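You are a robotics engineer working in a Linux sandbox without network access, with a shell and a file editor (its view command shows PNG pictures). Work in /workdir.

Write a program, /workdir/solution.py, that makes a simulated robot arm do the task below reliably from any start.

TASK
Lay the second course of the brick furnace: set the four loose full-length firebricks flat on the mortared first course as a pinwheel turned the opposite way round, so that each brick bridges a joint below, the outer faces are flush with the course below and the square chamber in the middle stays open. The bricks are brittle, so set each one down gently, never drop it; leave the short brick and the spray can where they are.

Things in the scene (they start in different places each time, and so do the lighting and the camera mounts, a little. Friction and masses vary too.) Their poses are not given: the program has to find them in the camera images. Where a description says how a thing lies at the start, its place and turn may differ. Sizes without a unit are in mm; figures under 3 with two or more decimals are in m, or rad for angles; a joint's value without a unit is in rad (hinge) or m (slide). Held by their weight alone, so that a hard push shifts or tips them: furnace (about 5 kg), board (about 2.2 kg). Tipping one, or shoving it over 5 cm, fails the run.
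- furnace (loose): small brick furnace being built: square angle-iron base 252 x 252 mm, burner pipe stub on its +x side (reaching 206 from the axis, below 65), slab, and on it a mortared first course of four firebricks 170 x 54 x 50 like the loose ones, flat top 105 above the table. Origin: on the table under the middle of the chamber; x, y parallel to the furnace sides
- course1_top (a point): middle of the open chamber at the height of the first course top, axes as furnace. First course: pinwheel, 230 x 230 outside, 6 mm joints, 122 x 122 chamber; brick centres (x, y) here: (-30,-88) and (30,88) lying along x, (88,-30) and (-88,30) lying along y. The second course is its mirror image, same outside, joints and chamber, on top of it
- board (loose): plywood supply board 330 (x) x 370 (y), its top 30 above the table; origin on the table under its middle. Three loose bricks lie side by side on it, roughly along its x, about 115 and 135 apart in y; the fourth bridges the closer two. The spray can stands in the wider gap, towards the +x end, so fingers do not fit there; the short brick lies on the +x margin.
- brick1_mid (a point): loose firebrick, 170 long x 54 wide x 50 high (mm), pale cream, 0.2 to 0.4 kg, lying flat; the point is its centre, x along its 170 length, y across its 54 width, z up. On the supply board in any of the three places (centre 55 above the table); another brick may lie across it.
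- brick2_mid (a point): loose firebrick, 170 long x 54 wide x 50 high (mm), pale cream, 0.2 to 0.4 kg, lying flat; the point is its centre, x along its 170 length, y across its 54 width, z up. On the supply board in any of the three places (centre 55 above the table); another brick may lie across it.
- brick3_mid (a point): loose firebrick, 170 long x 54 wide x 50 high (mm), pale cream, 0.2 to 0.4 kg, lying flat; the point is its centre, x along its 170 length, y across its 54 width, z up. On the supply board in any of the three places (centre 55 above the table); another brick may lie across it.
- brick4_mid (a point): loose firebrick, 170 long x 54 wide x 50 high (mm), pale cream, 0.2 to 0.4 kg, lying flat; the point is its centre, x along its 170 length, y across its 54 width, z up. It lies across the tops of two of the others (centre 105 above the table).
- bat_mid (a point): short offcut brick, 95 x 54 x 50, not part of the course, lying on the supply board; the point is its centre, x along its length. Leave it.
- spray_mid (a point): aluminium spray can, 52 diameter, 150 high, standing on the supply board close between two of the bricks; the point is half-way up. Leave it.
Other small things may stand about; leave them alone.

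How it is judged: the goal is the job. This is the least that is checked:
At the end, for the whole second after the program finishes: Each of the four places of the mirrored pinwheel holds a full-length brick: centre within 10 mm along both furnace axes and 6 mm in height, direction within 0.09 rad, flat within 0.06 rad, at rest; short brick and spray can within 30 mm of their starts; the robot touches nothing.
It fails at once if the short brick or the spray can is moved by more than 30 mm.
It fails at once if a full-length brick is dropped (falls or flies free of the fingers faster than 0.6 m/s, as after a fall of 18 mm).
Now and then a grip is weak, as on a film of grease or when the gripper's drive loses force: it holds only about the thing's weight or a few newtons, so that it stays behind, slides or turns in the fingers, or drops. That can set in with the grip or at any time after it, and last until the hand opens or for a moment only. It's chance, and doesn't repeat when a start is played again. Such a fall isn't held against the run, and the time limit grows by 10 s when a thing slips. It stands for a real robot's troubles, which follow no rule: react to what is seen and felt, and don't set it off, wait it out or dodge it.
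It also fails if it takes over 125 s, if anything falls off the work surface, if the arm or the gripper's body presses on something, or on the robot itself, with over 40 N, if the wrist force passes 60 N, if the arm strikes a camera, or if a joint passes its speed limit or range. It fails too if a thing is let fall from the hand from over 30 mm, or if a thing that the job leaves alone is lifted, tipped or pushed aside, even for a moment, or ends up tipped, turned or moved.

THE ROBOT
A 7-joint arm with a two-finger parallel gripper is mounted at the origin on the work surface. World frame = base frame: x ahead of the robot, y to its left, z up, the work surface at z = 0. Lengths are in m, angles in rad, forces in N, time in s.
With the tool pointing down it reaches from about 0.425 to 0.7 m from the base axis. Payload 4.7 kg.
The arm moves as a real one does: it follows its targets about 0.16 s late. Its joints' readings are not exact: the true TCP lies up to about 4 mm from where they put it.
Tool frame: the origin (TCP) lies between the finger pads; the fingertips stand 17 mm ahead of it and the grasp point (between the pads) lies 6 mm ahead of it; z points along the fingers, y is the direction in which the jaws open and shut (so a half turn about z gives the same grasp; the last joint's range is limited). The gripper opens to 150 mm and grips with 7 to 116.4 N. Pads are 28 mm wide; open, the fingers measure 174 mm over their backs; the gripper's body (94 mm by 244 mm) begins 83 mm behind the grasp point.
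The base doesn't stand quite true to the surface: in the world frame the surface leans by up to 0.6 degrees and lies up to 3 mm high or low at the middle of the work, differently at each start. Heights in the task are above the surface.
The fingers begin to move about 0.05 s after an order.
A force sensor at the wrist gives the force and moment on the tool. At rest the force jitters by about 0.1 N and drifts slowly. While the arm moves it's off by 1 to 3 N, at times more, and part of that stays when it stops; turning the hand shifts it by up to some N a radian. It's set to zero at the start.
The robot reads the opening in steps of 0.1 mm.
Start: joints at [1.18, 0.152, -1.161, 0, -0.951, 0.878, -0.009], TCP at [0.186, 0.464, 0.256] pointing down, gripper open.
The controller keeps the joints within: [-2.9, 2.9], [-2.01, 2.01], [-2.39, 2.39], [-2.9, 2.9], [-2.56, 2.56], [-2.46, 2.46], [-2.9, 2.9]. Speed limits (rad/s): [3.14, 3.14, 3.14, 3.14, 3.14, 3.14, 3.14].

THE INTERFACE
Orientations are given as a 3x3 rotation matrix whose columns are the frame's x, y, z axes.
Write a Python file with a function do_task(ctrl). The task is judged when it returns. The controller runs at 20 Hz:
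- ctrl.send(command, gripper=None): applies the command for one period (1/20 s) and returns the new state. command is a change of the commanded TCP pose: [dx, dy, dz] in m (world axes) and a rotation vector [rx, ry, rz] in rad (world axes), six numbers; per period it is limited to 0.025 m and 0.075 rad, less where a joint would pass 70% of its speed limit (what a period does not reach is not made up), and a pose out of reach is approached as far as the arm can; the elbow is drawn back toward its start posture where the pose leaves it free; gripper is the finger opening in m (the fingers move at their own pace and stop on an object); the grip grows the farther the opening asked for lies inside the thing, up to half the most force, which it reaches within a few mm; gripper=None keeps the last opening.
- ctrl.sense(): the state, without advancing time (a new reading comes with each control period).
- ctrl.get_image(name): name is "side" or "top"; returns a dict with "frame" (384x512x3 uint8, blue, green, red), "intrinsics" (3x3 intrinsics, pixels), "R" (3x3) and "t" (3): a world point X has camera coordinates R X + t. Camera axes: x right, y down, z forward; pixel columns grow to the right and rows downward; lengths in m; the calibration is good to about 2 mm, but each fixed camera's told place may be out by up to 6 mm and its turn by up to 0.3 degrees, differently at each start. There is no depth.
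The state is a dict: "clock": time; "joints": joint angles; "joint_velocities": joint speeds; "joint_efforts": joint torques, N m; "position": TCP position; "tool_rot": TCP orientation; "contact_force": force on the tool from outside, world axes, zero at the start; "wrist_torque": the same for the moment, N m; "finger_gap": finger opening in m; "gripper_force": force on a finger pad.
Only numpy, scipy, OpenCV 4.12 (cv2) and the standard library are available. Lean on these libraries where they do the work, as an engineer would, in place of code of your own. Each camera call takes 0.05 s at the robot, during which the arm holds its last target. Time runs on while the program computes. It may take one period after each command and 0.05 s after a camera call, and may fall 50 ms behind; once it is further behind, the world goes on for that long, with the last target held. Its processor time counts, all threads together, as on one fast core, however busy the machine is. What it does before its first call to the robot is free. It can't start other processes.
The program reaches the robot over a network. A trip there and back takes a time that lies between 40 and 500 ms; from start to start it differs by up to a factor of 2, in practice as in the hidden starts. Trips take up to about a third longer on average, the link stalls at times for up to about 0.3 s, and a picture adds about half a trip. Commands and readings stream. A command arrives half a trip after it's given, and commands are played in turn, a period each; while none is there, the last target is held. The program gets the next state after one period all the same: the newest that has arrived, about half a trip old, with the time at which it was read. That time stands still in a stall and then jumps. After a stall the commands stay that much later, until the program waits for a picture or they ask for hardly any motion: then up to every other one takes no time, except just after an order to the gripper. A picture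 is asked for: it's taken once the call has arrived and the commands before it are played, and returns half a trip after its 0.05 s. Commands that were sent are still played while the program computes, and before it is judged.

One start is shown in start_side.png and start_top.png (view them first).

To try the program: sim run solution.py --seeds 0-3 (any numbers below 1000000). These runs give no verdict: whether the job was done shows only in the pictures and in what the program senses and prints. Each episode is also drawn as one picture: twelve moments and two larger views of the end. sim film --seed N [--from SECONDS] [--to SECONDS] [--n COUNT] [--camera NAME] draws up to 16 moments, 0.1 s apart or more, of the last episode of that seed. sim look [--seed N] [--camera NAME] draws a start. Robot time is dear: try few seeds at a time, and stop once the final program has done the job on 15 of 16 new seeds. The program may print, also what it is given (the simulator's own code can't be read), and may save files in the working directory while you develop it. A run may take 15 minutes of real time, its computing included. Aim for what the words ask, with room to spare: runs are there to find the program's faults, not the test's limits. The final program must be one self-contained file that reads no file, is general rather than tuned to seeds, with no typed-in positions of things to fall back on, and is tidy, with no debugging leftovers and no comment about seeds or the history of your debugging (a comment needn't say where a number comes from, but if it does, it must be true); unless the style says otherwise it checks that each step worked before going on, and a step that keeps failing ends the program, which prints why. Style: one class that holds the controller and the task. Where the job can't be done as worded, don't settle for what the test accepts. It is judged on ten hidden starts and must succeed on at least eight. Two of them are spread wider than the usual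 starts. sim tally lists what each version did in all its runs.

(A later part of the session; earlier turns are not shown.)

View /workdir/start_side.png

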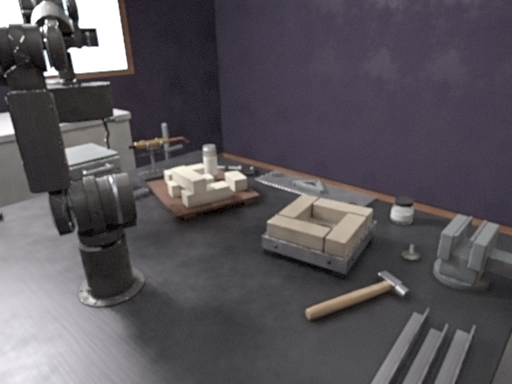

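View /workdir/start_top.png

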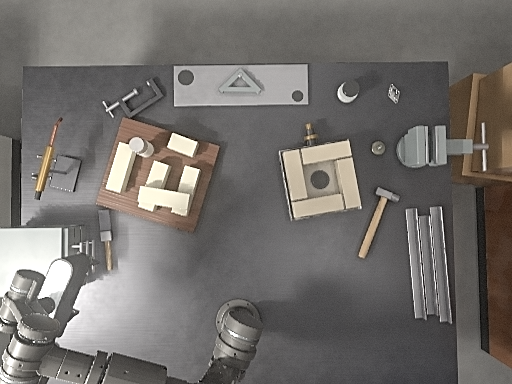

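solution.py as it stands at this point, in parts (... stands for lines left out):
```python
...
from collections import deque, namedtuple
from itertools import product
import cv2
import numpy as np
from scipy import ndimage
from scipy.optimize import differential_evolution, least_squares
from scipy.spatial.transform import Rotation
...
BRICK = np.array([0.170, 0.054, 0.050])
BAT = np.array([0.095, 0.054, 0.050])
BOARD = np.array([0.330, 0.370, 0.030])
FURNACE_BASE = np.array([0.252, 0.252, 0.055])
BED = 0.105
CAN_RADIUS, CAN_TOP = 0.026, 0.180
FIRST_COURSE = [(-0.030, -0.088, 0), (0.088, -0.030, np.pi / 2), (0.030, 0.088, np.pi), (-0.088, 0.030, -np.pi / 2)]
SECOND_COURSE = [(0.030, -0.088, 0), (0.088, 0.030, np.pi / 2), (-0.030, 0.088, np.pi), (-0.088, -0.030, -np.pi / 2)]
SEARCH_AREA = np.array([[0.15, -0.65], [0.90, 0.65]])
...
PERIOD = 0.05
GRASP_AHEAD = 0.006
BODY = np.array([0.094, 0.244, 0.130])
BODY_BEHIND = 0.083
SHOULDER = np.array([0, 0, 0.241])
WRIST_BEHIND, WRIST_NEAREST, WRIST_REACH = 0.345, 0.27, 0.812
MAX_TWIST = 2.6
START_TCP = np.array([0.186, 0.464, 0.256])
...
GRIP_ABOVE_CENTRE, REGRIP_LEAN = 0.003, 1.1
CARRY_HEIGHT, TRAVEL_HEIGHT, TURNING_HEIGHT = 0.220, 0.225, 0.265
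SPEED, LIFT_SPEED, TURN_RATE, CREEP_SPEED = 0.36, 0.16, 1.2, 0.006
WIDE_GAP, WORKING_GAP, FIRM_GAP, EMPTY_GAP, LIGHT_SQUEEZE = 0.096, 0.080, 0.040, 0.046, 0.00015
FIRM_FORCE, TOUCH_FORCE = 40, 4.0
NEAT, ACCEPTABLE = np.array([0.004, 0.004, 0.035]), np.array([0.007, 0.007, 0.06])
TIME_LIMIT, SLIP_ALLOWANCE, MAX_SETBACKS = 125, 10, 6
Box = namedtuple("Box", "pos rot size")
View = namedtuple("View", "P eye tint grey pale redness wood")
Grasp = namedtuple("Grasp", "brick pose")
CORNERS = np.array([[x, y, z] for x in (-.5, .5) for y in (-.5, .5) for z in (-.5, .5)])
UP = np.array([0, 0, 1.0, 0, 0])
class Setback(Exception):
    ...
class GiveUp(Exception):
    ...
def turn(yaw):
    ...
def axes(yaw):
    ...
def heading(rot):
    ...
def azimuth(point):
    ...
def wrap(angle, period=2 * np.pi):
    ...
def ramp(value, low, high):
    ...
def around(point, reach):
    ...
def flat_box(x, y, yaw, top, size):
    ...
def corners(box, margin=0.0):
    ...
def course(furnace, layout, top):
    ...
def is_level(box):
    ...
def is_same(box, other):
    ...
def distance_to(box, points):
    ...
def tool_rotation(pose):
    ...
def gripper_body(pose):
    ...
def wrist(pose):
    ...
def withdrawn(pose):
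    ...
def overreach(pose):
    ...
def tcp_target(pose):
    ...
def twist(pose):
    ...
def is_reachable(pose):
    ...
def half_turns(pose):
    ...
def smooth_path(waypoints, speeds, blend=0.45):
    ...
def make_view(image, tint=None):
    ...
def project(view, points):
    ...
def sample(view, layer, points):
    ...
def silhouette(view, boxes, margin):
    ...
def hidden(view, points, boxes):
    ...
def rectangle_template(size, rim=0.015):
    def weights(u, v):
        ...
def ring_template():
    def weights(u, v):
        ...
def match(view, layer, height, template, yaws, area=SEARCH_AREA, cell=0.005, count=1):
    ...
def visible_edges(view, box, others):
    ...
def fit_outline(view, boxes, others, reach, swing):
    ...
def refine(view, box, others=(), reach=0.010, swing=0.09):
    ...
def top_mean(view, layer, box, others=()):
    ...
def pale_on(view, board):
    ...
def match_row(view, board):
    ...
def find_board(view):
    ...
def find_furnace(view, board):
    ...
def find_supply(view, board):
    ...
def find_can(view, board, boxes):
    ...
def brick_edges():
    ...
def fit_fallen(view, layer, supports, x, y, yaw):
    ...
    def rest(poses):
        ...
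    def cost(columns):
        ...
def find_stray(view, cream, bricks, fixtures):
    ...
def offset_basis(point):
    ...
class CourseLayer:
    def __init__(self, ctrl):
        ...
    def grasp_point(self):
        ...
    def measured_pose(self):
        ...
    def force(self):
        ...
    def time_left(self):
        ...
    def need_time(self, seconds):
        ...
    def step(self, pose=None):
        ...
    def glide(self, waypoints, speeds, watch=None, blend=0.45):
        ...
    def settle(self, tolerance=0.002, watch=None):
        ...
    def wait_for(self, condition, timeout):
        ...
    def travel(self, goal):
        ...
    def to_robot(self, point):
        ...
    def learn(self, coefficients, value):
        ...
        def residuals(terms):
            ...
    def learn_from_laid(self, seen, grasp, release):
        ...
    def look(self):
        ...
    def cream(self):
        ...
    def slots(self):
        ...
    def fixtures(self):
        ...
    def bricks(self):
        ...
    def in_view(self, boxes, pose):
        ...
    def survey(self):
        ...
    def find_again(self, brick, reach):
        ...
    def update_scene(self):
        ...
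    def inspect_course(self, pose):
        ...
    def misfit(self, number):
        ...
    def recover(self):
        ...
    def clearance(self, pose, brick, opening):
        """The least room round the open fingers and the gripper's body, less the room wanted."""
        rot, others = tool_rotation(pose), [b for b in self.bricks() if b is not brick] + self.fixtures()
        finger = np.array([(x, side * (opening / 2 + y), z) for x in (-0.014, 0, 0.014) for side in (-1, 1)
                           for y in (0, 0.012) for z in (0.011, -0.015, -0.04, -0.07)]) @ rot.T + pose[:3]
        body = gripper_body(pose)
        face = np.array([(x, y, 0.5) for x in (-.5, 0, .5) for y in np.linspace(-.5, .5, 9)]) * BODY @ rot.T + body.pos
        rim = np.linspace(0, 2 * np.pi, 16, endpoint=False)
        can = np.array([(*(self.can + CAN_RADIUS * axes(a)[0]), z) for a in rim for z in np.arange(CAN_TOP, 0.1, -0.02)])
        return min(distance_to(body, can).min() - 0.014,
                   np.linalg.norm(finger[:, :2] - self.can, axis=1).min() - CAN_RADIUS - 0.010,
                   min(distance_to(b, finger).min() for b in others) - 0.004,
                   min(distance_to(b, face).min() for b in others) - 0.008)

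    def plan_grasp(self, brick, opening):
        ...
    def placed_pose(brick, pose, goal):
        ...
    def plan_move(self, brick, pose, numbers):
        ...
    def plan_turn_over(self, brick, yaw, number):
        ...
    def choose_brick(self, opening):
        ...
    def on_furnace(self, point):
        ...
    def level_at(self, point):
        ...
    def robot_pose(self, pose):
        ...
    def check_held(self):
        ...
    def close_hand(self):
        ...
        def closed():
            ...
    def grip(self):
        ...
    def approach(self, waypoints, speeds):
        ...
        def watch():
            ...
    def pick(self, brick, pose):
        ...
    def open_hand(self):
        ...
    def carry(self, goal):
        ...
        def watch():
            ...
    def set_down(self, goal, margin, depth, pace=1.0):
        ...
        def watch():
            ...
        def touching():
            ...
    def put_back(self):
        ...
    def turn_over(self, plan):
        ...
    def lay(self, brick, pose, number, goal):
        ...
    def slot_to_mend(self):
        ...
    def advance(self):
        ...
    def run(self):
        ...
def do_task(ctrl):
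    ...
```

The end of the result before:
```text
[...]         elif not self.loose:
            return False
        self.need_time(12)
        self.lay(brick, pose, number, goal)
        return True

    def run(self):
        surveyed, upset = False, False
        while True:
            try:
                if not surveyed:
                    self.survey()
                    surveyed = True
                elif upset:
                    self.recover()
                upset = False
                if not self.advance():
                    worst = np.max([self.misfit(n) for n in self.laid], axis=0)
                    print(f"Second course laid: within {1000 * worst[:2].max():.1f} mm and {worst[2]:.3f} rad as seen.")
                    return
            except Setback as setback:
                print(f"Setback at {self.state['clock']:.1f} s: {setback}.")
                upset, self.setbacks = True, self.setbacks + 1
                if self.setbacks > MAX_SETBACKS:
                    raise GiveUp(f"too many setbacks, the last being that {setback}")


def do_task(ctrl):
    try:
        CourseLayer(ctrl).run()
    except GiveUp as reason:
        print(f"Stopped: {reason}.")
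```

```bash
cd /workdir; python3 - <<'E'
s=open('solution.py').read()
old="""        can = np.array([(*(self.can + CAN_RADIUS * axes(a)[0]), z) for a in rim for z in np.arange(CAN_TOP, 0.1, -0.02)])
"""
new="""        heights = np.arange(CAN_TOP, 0.1, -0.02)
        can = np.array([(*(self.can + CAN_RADIUS * axes(a)[0]), z) for a in rim for z in heights])
"""
assert old in s
open('solution.py','w').write(s.replace(old,new))
E
awk 'length>120' solution.py; sim run solution.py --seeds 1000-1003
```

```text
seed 1000: ran (80.24 s, 1.62 s of it while the program computed)
  peaks (forces smoothed over 0.04 s; joint_speed as a share of its limit): {'wrist_N': 19.25, 'joint_speed': 0.58}
  printed:
    Setback at 34.2 s: the grip weakened on lifting.
    Setback at 58.8 s: the grip weakened on lifting.
    Second course laid: within 2.5 mm and 0.014 rad as seen.
seed 1001: ran (59.13 s, 0.77 s of it while the program computed)
  peaks (forces smoothed over 0.04 s; joint_speed as a share of its limit): {'wrist_N': 15.4, 'joint_speed': 0.56}
  printed:
    Second course laid: within 3.4 mm and 0.027 rad as seen.
seed 1002: ran (72.55 s, 0.62 s of it while the program computed)
  peaks (forces smoothed over 0.04 s; joint_speed as a share of its limit): {'wrist_N': 18.56, 'joint_speed': 0.46}
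  printed:
    Second course laid: within 2.3 mm and 0.017 rad as seen.
seed 1003: ran (98.64 s, 1.55 s of it while the program computed)
  peaks (forces smoothed over 0.04 s; joint_speed as a share of its limit): {'wrist_N': 19.31, 'joint_speed': 0.52}
  printed:
    Setback at 35.9 s: the grip weakened on lifting.
    Setback at 61.3 s: the grip weakened on lifting.
    Second course laid: within 2.3 mm and 0.016 rad as seen.
seed 1000 drawn, picture: /workdir/pics/film_44_1000.png
seed 1001 drawn, picture: /workdir/pics/film_44_1001.png
seed 1002 drawn, picture: /workdir/pics/film_44_1002.png
seed 1003 drawn, picture: /workdir/pics/film_44_1003.png
4 run
```

View /workdir/pics/film_44_1001.png

View /workdir/pics/film_44_1003.png

```bash
cd /workdir; sim tally | tail -20
```

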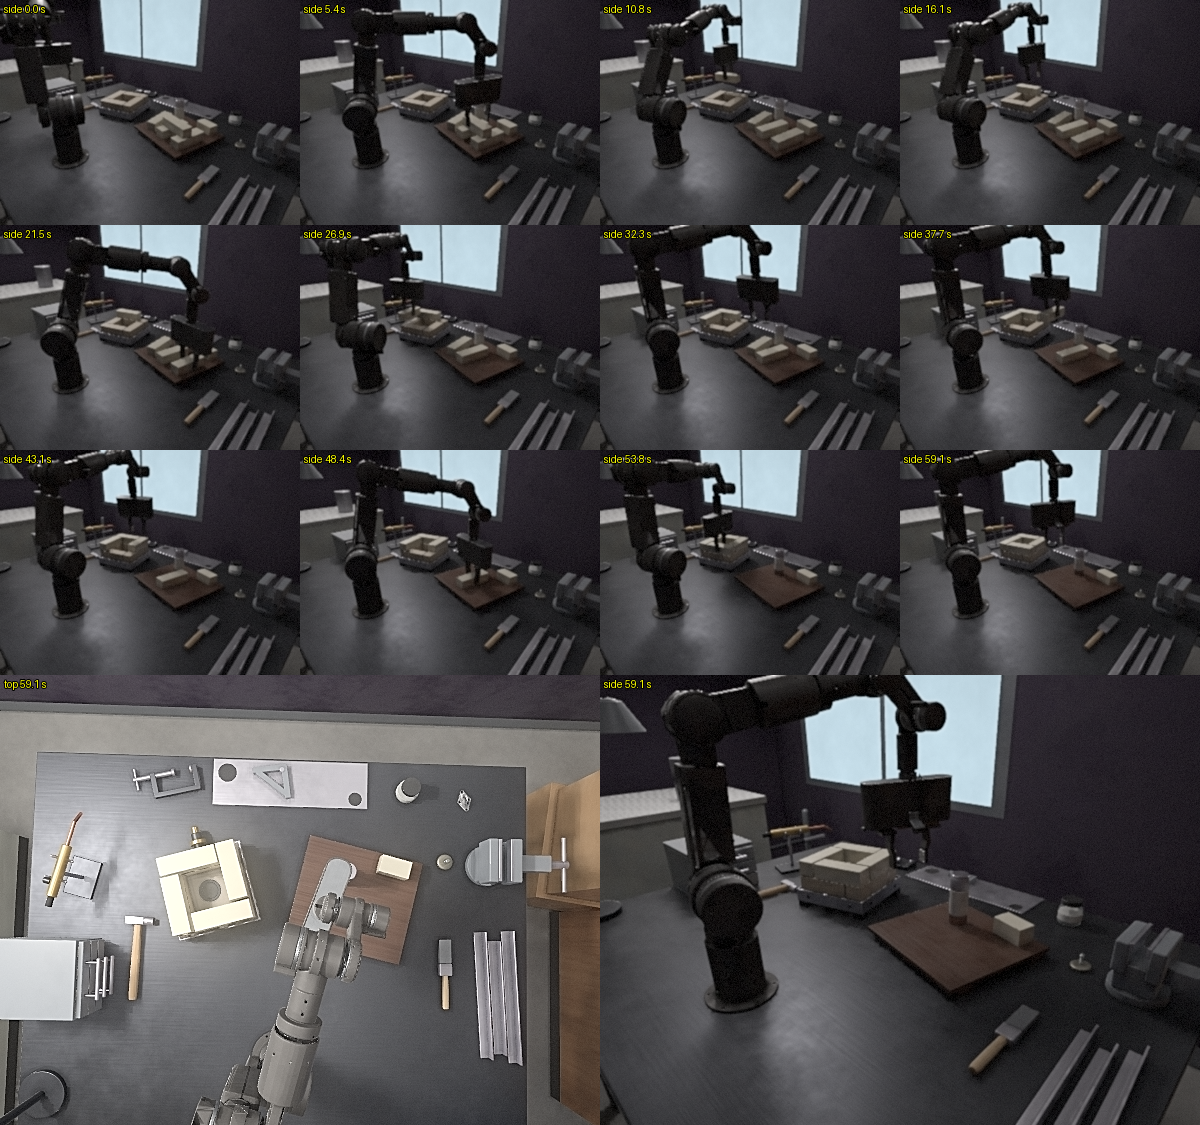

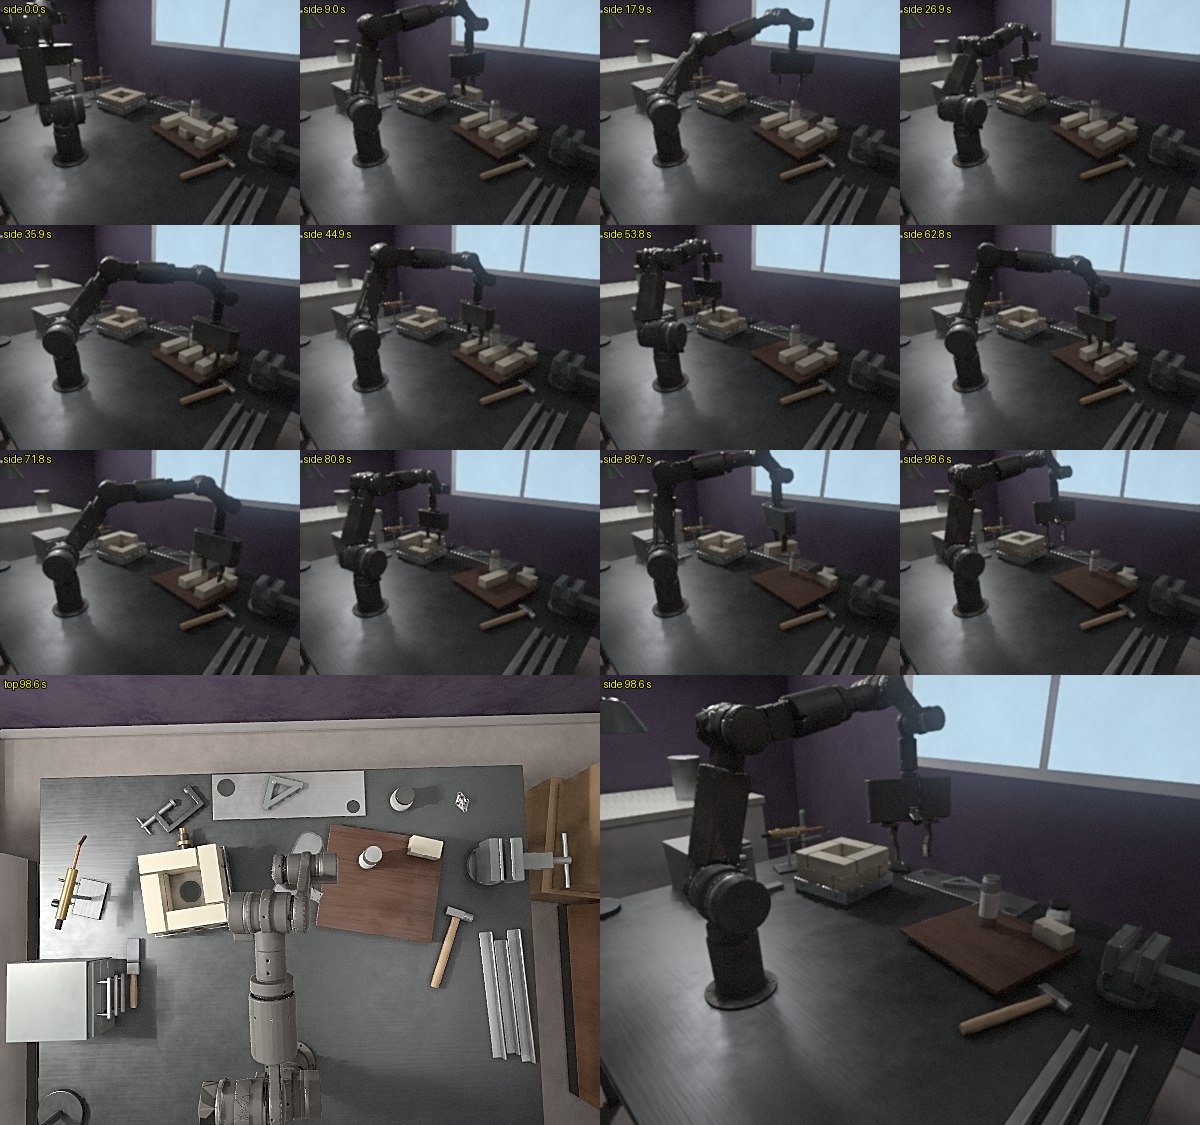

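```text
versions 1-3: 15 runs
version 4, dev.py: 4 runs, on seeds 1-4; peak wrist force 18 N, highest fall 0 mm, largest shift of a thing to be left alone 0 mm
version 5, dev.py: 6 runs, on seeds 5-10; peak wrist force 23 N, highest fall 0 mm, largest shift of a thing to be left alone 0 mm
version 6, dev.py: 2 runs, on seeds 11-12; peak wrist force 14 N, highest fall 157 mm, largest shift of a thing to be left alone 1 mm
version 7, dev.py: 2 runs, on seeds 13-14; peak wrist force 60 N, highest fall 30 mm, largest shift of a thing to be left alone 0 mm
version 8, dev.py: 1 runs, on seeds 12; peak wrist force 13 N, highest fall 166 mm, largest shift of a thing to be left alone 0 mm
version 9, dev.py: 2 runs, on seeds 13-14; peak wrist force 18 N, highest fall 71 mm, largest shift of a thing to be left alone 0 mm
version 10, dev.py: 1 runs, on seeds 15; peak wrist force 63 N, highest fall 15 mm, largest shift of a thing to be left alone 0 mm
version 11, dev.py: 1 runs, on seeds 16; peak wrist force 42 N, highest fall 0 mm, largest shift of a thing to be left alone 0 mm
version 12, dev.py: 1 runs, on seeds 15; peak wrist force 13 N, highest fall 0 mm, largest shift of a thing to be left alone 0 mm
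version 13, dev.py: 1 runs, on seeds 16; peak wrist force 18 N, highest fall 0 mm, largest shift of a thing to be left alone 0 mm
version 14, solution.py: 4 runs, on seeds 122,140,157-158; peak wrist force 18 N, highest fall 0 mm, largest shift of a thing to be left alone 0 mm
version 15, solution.py as it stands: 4 runs, on seeds 1000-1003; peak wrist force 19 N, highest fall 0 mm, largest shift of a thing to be left alone 0 mm
```

```bash
cd /workdir; sim run solution.py --seeds 1004-1009 | grep -v drawn
```

```text
seed 1004: ran (71.03 s, 0.57 s of it while the program computed)
  peaks (forces smoothed over 0.04 s; joint_speed as a share of its limit): {'wrist_N': 12.76, 'joint_speed': 0.61}
  printed:
    Second course laid: within 2.3 mm and 0.010 rad as seen.
seed 1005: ran (63.01 s, 0.75 s of it while the program computed)
  peaks (forces smoothed over 0.04 s; joint_speed as a share of its limit): {'wrist_N': 22.06, 'joint_speed': 0.52}
  printed:
    Second course laid: within 2.3 mm and 0.020 rad as seen.
seed 1006: ran (62.04 s, 0.55 s of it while the program computed)
  peaks (forces smoothed over 0.04 s; joint_speed as a share of its limit): {'wrist_N': 11.87, 'joint_speed': 0.57}
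  printed:
    Second course laid: within 3.2 mm and 0.024 rad as seen.
seed 1007: ran (70.91 s, 0.64 s of it while the program computed)
  peaks (forces smoothed over 0.04 s; joint_speed as a share of its limit): {'wrist_N': 15.15, 'joint_speed': 0.58}
  printed:
    Second course laid: within 2.3 mm and 0.014 rad as seen.
seed 1008: ran (57.68 s, 0.62 s of it while the program computed)
  peaks (forces smoothed over 0.04 s; joint_speed as a share of its limit): {'wrist_N': 13.07, 'joint_speed': 0.32}
  printed:
    Second course laid: within 3.4 mm and 0.012 rad as seen.
seed 1009: ran (60.87 s, 0.67 s of it while the program computed)
  peaks (forces smoothed over 0.04 s; joint_speed as a share of its limit): {'wrist_N': 15.57, 'joint_speed': 0.53}
  printed:
    Second course laid: within 2.8 mm and 0.007 rad as seen.
6 run
```

```bash
cd /workdir; sim run solution.py --seeds 1010-1015; sim tally | tail -1
```

```text
seed 1010: ran (90.58 s, 1.52 s of it while the program computed)
  peaks (forces smoothed over 0.04 s; joint_speed as a share of its limit): {'wrist_N': 15.27, 'joint_speed': 0.59}
  printed:
    Setback at 19.9 s: the grip weakened on lifting.
    Setback at 56.9 s: the grip weakened on lifting.
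    Second course laid: within 2.0 mm and 0.008 rad as seen.
seed 1011: ran (55.83 s, 0.71 s of it while the program computed)
  peaks (forces smoothed over 0.04 s; joint_speed as a share of its limit): {'wrist_N': 14.72, 'joint_speed': 0.58}
  printed:
    Second course laid: within 2.2 mm and 0.014 rad as seen.
seed 1012: ran (92.41 s, 1.0 s of it while the program computed)
  peaks (forces smoothed over 0.04 s; joint_speed as a share of its limit): {'wrist_N': 20.15, 'joint_speed': 0.63}
  printed:
    Setback at 7.8 s: the grip weakened on lifting.
    Second course laid: within 1.7 mm and 0.008 rad as seen.
seed 1013: ran (101.02 s, 1.87 s of it while the program computed)
  peaks (forces smoothed over 0.04 s; joint_speed as a share of its limit): {'wrist_N': 16.79, 'joint_speed': 0.62}
  printed:
    Setback at 7.3 s: the grip weakened on lifting.
    Setback at 82.4 s: the grip weakened on lifting.
    Setback at 83.0 s: the brick slipped out of the fingers.
    Second course laid: within 3.2 mm and 0.012 rad as seen.
seed 1014: ran (89.95 s, 0.84 s of it while the program computed)
  peaks (forces smoothed over 0.04 s; joint_speed as a share of its limit): {'wrist_N': 13.72, 'joint_speed': 0.6}
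  printed:
    Second course laid: within 3.5 mm and 0.018 rad as seen.
seed 1015: ran (81.22 s, 1.11 s of it while the program computed)
  peaks (forces smoothed over 0.04 s; joint_speed as a share of its limit): {'wrist_N': 27.56, 'joint_speed': 0.59}
  printed:
    Setback at 60.4 s: the grip weakened on lifting.
    Second course laid: within 1.3 mm and 0.008 rad as seen.
seed 1010 drawn, picture: /workdir/pics/film_56_1010.png
seed 1011 drawn, picture: /workdir/pics/film_56_1011.png
seed 1012 drawn, picture: /workdir/pics/film_56_1012.png
seed 1013 drawn, picture: /workdir/pics/film_56_1013.png
seed 1014 drawn, picture: /workdir/pics/film_56_1014.png
seed 1015 drawn, picture: /workdir/pics/film_56_1015.png
6 run
version 15, solution.py as it stands: 16 runs, on seeds 1000-1015; peak wrist force 28 N, highest fall 1 mm, largest shift of a thing to be left alone 0 mm
```

```bash
cd /workdir; python3 - <<'E'
import cv2,glob,numpy as np
tiles=[]
for s in range(1000,1016):
    f=sorted(glob.glob(f'pics/film_*_{s}.png'))[-1]
    im=cv2.imread(f); t=im[675+90:675+340,90:490].copy()
    cv2.putText(t,str(s),(5,240),0,0.6,(0,255,255),2); tiles.append(t)
cv2.imwrite('ends.png',np.vstack([np.hstack(tiles[i:i+4]) for i in range(0,16,4)]))
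E
```

View /workdir/ends.png

View /workdir/pics/film_56_1014.png

View /workdir/pics/film_56_1013.png

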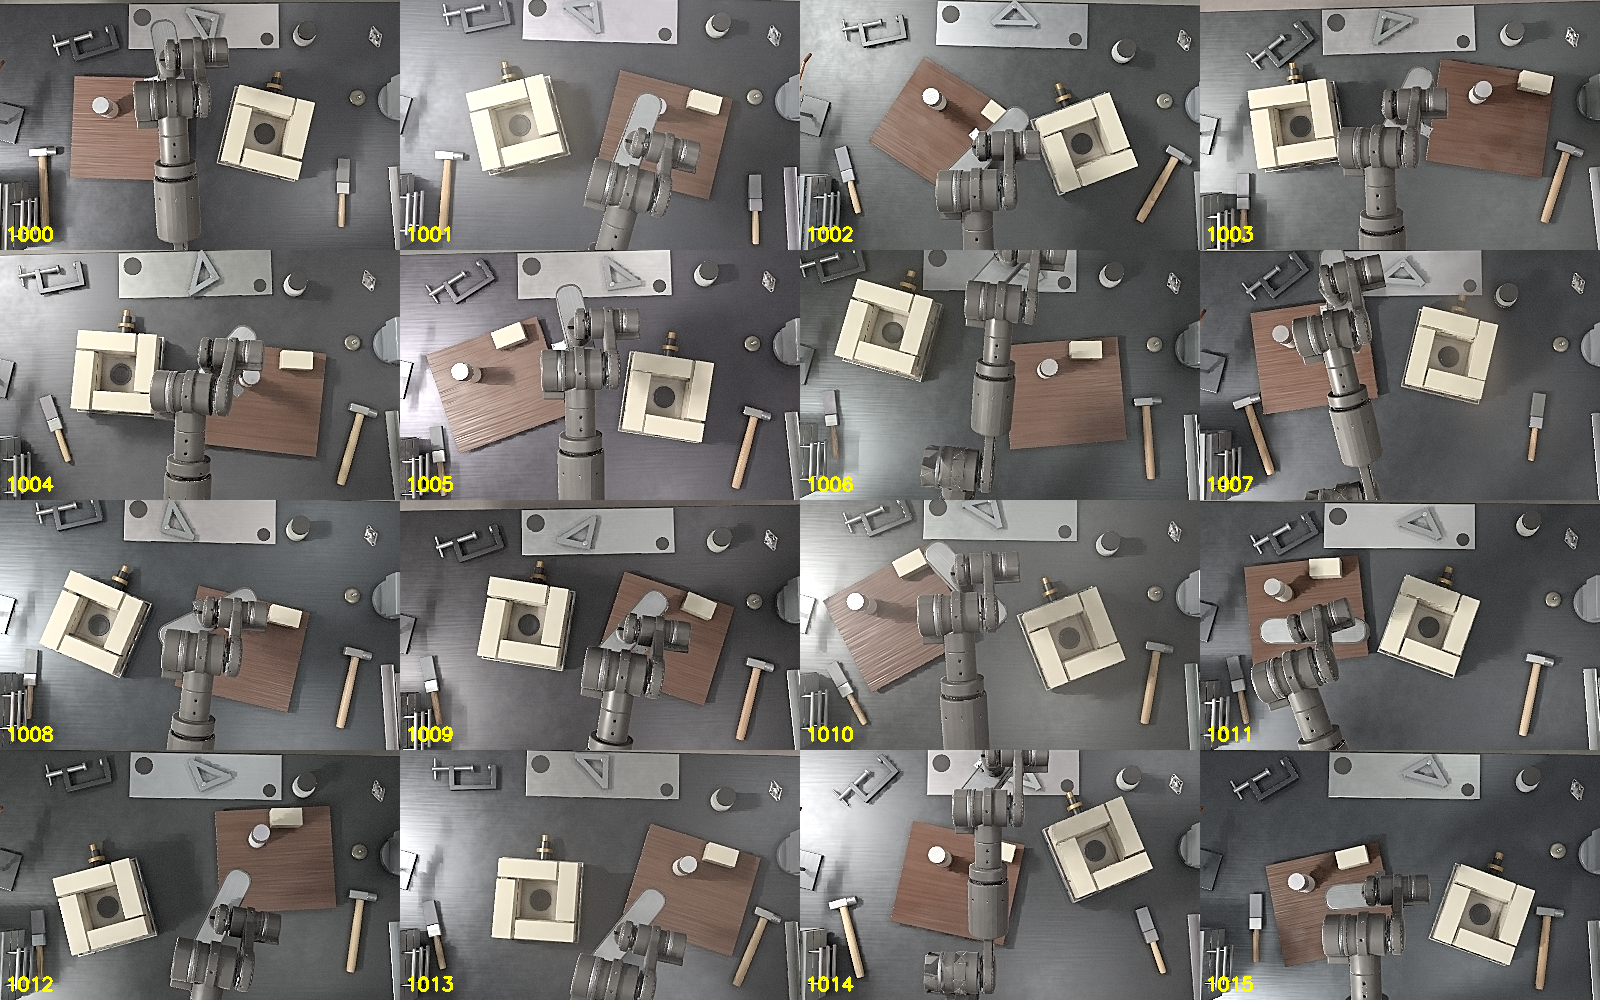

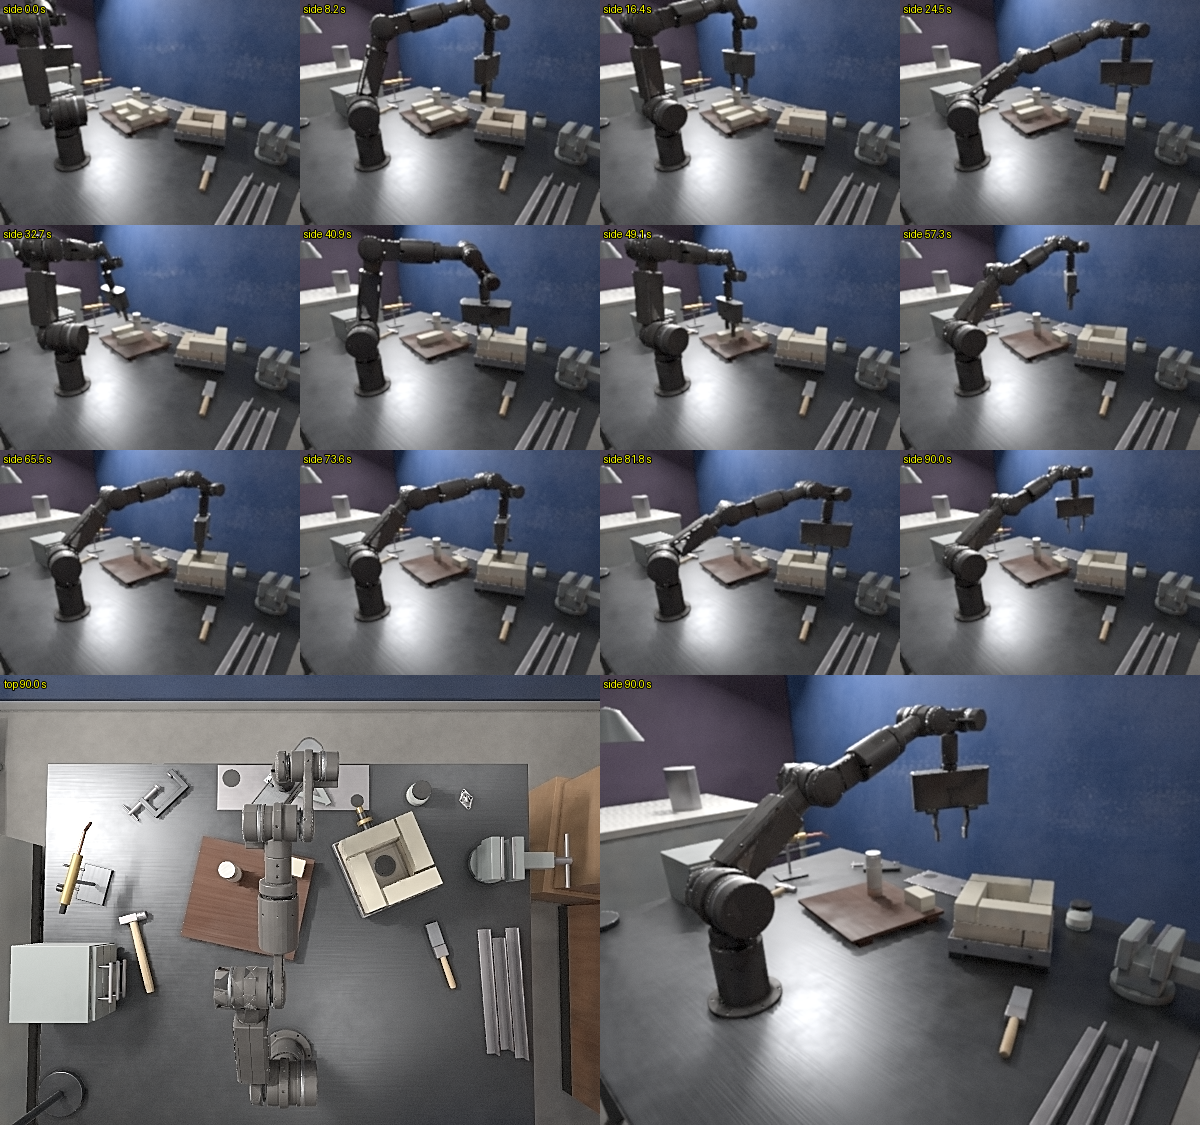

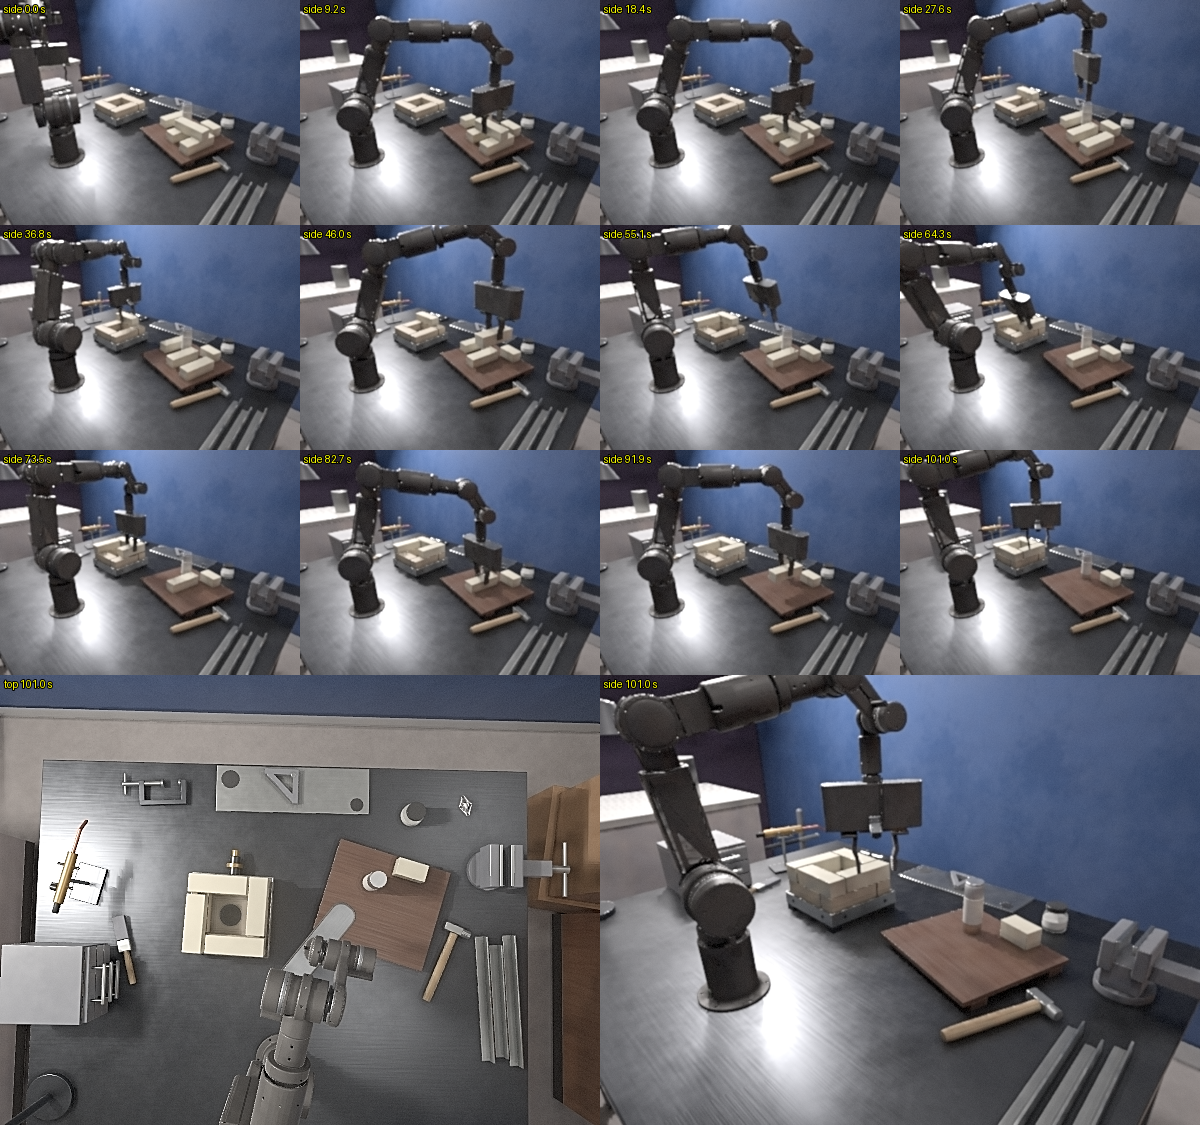

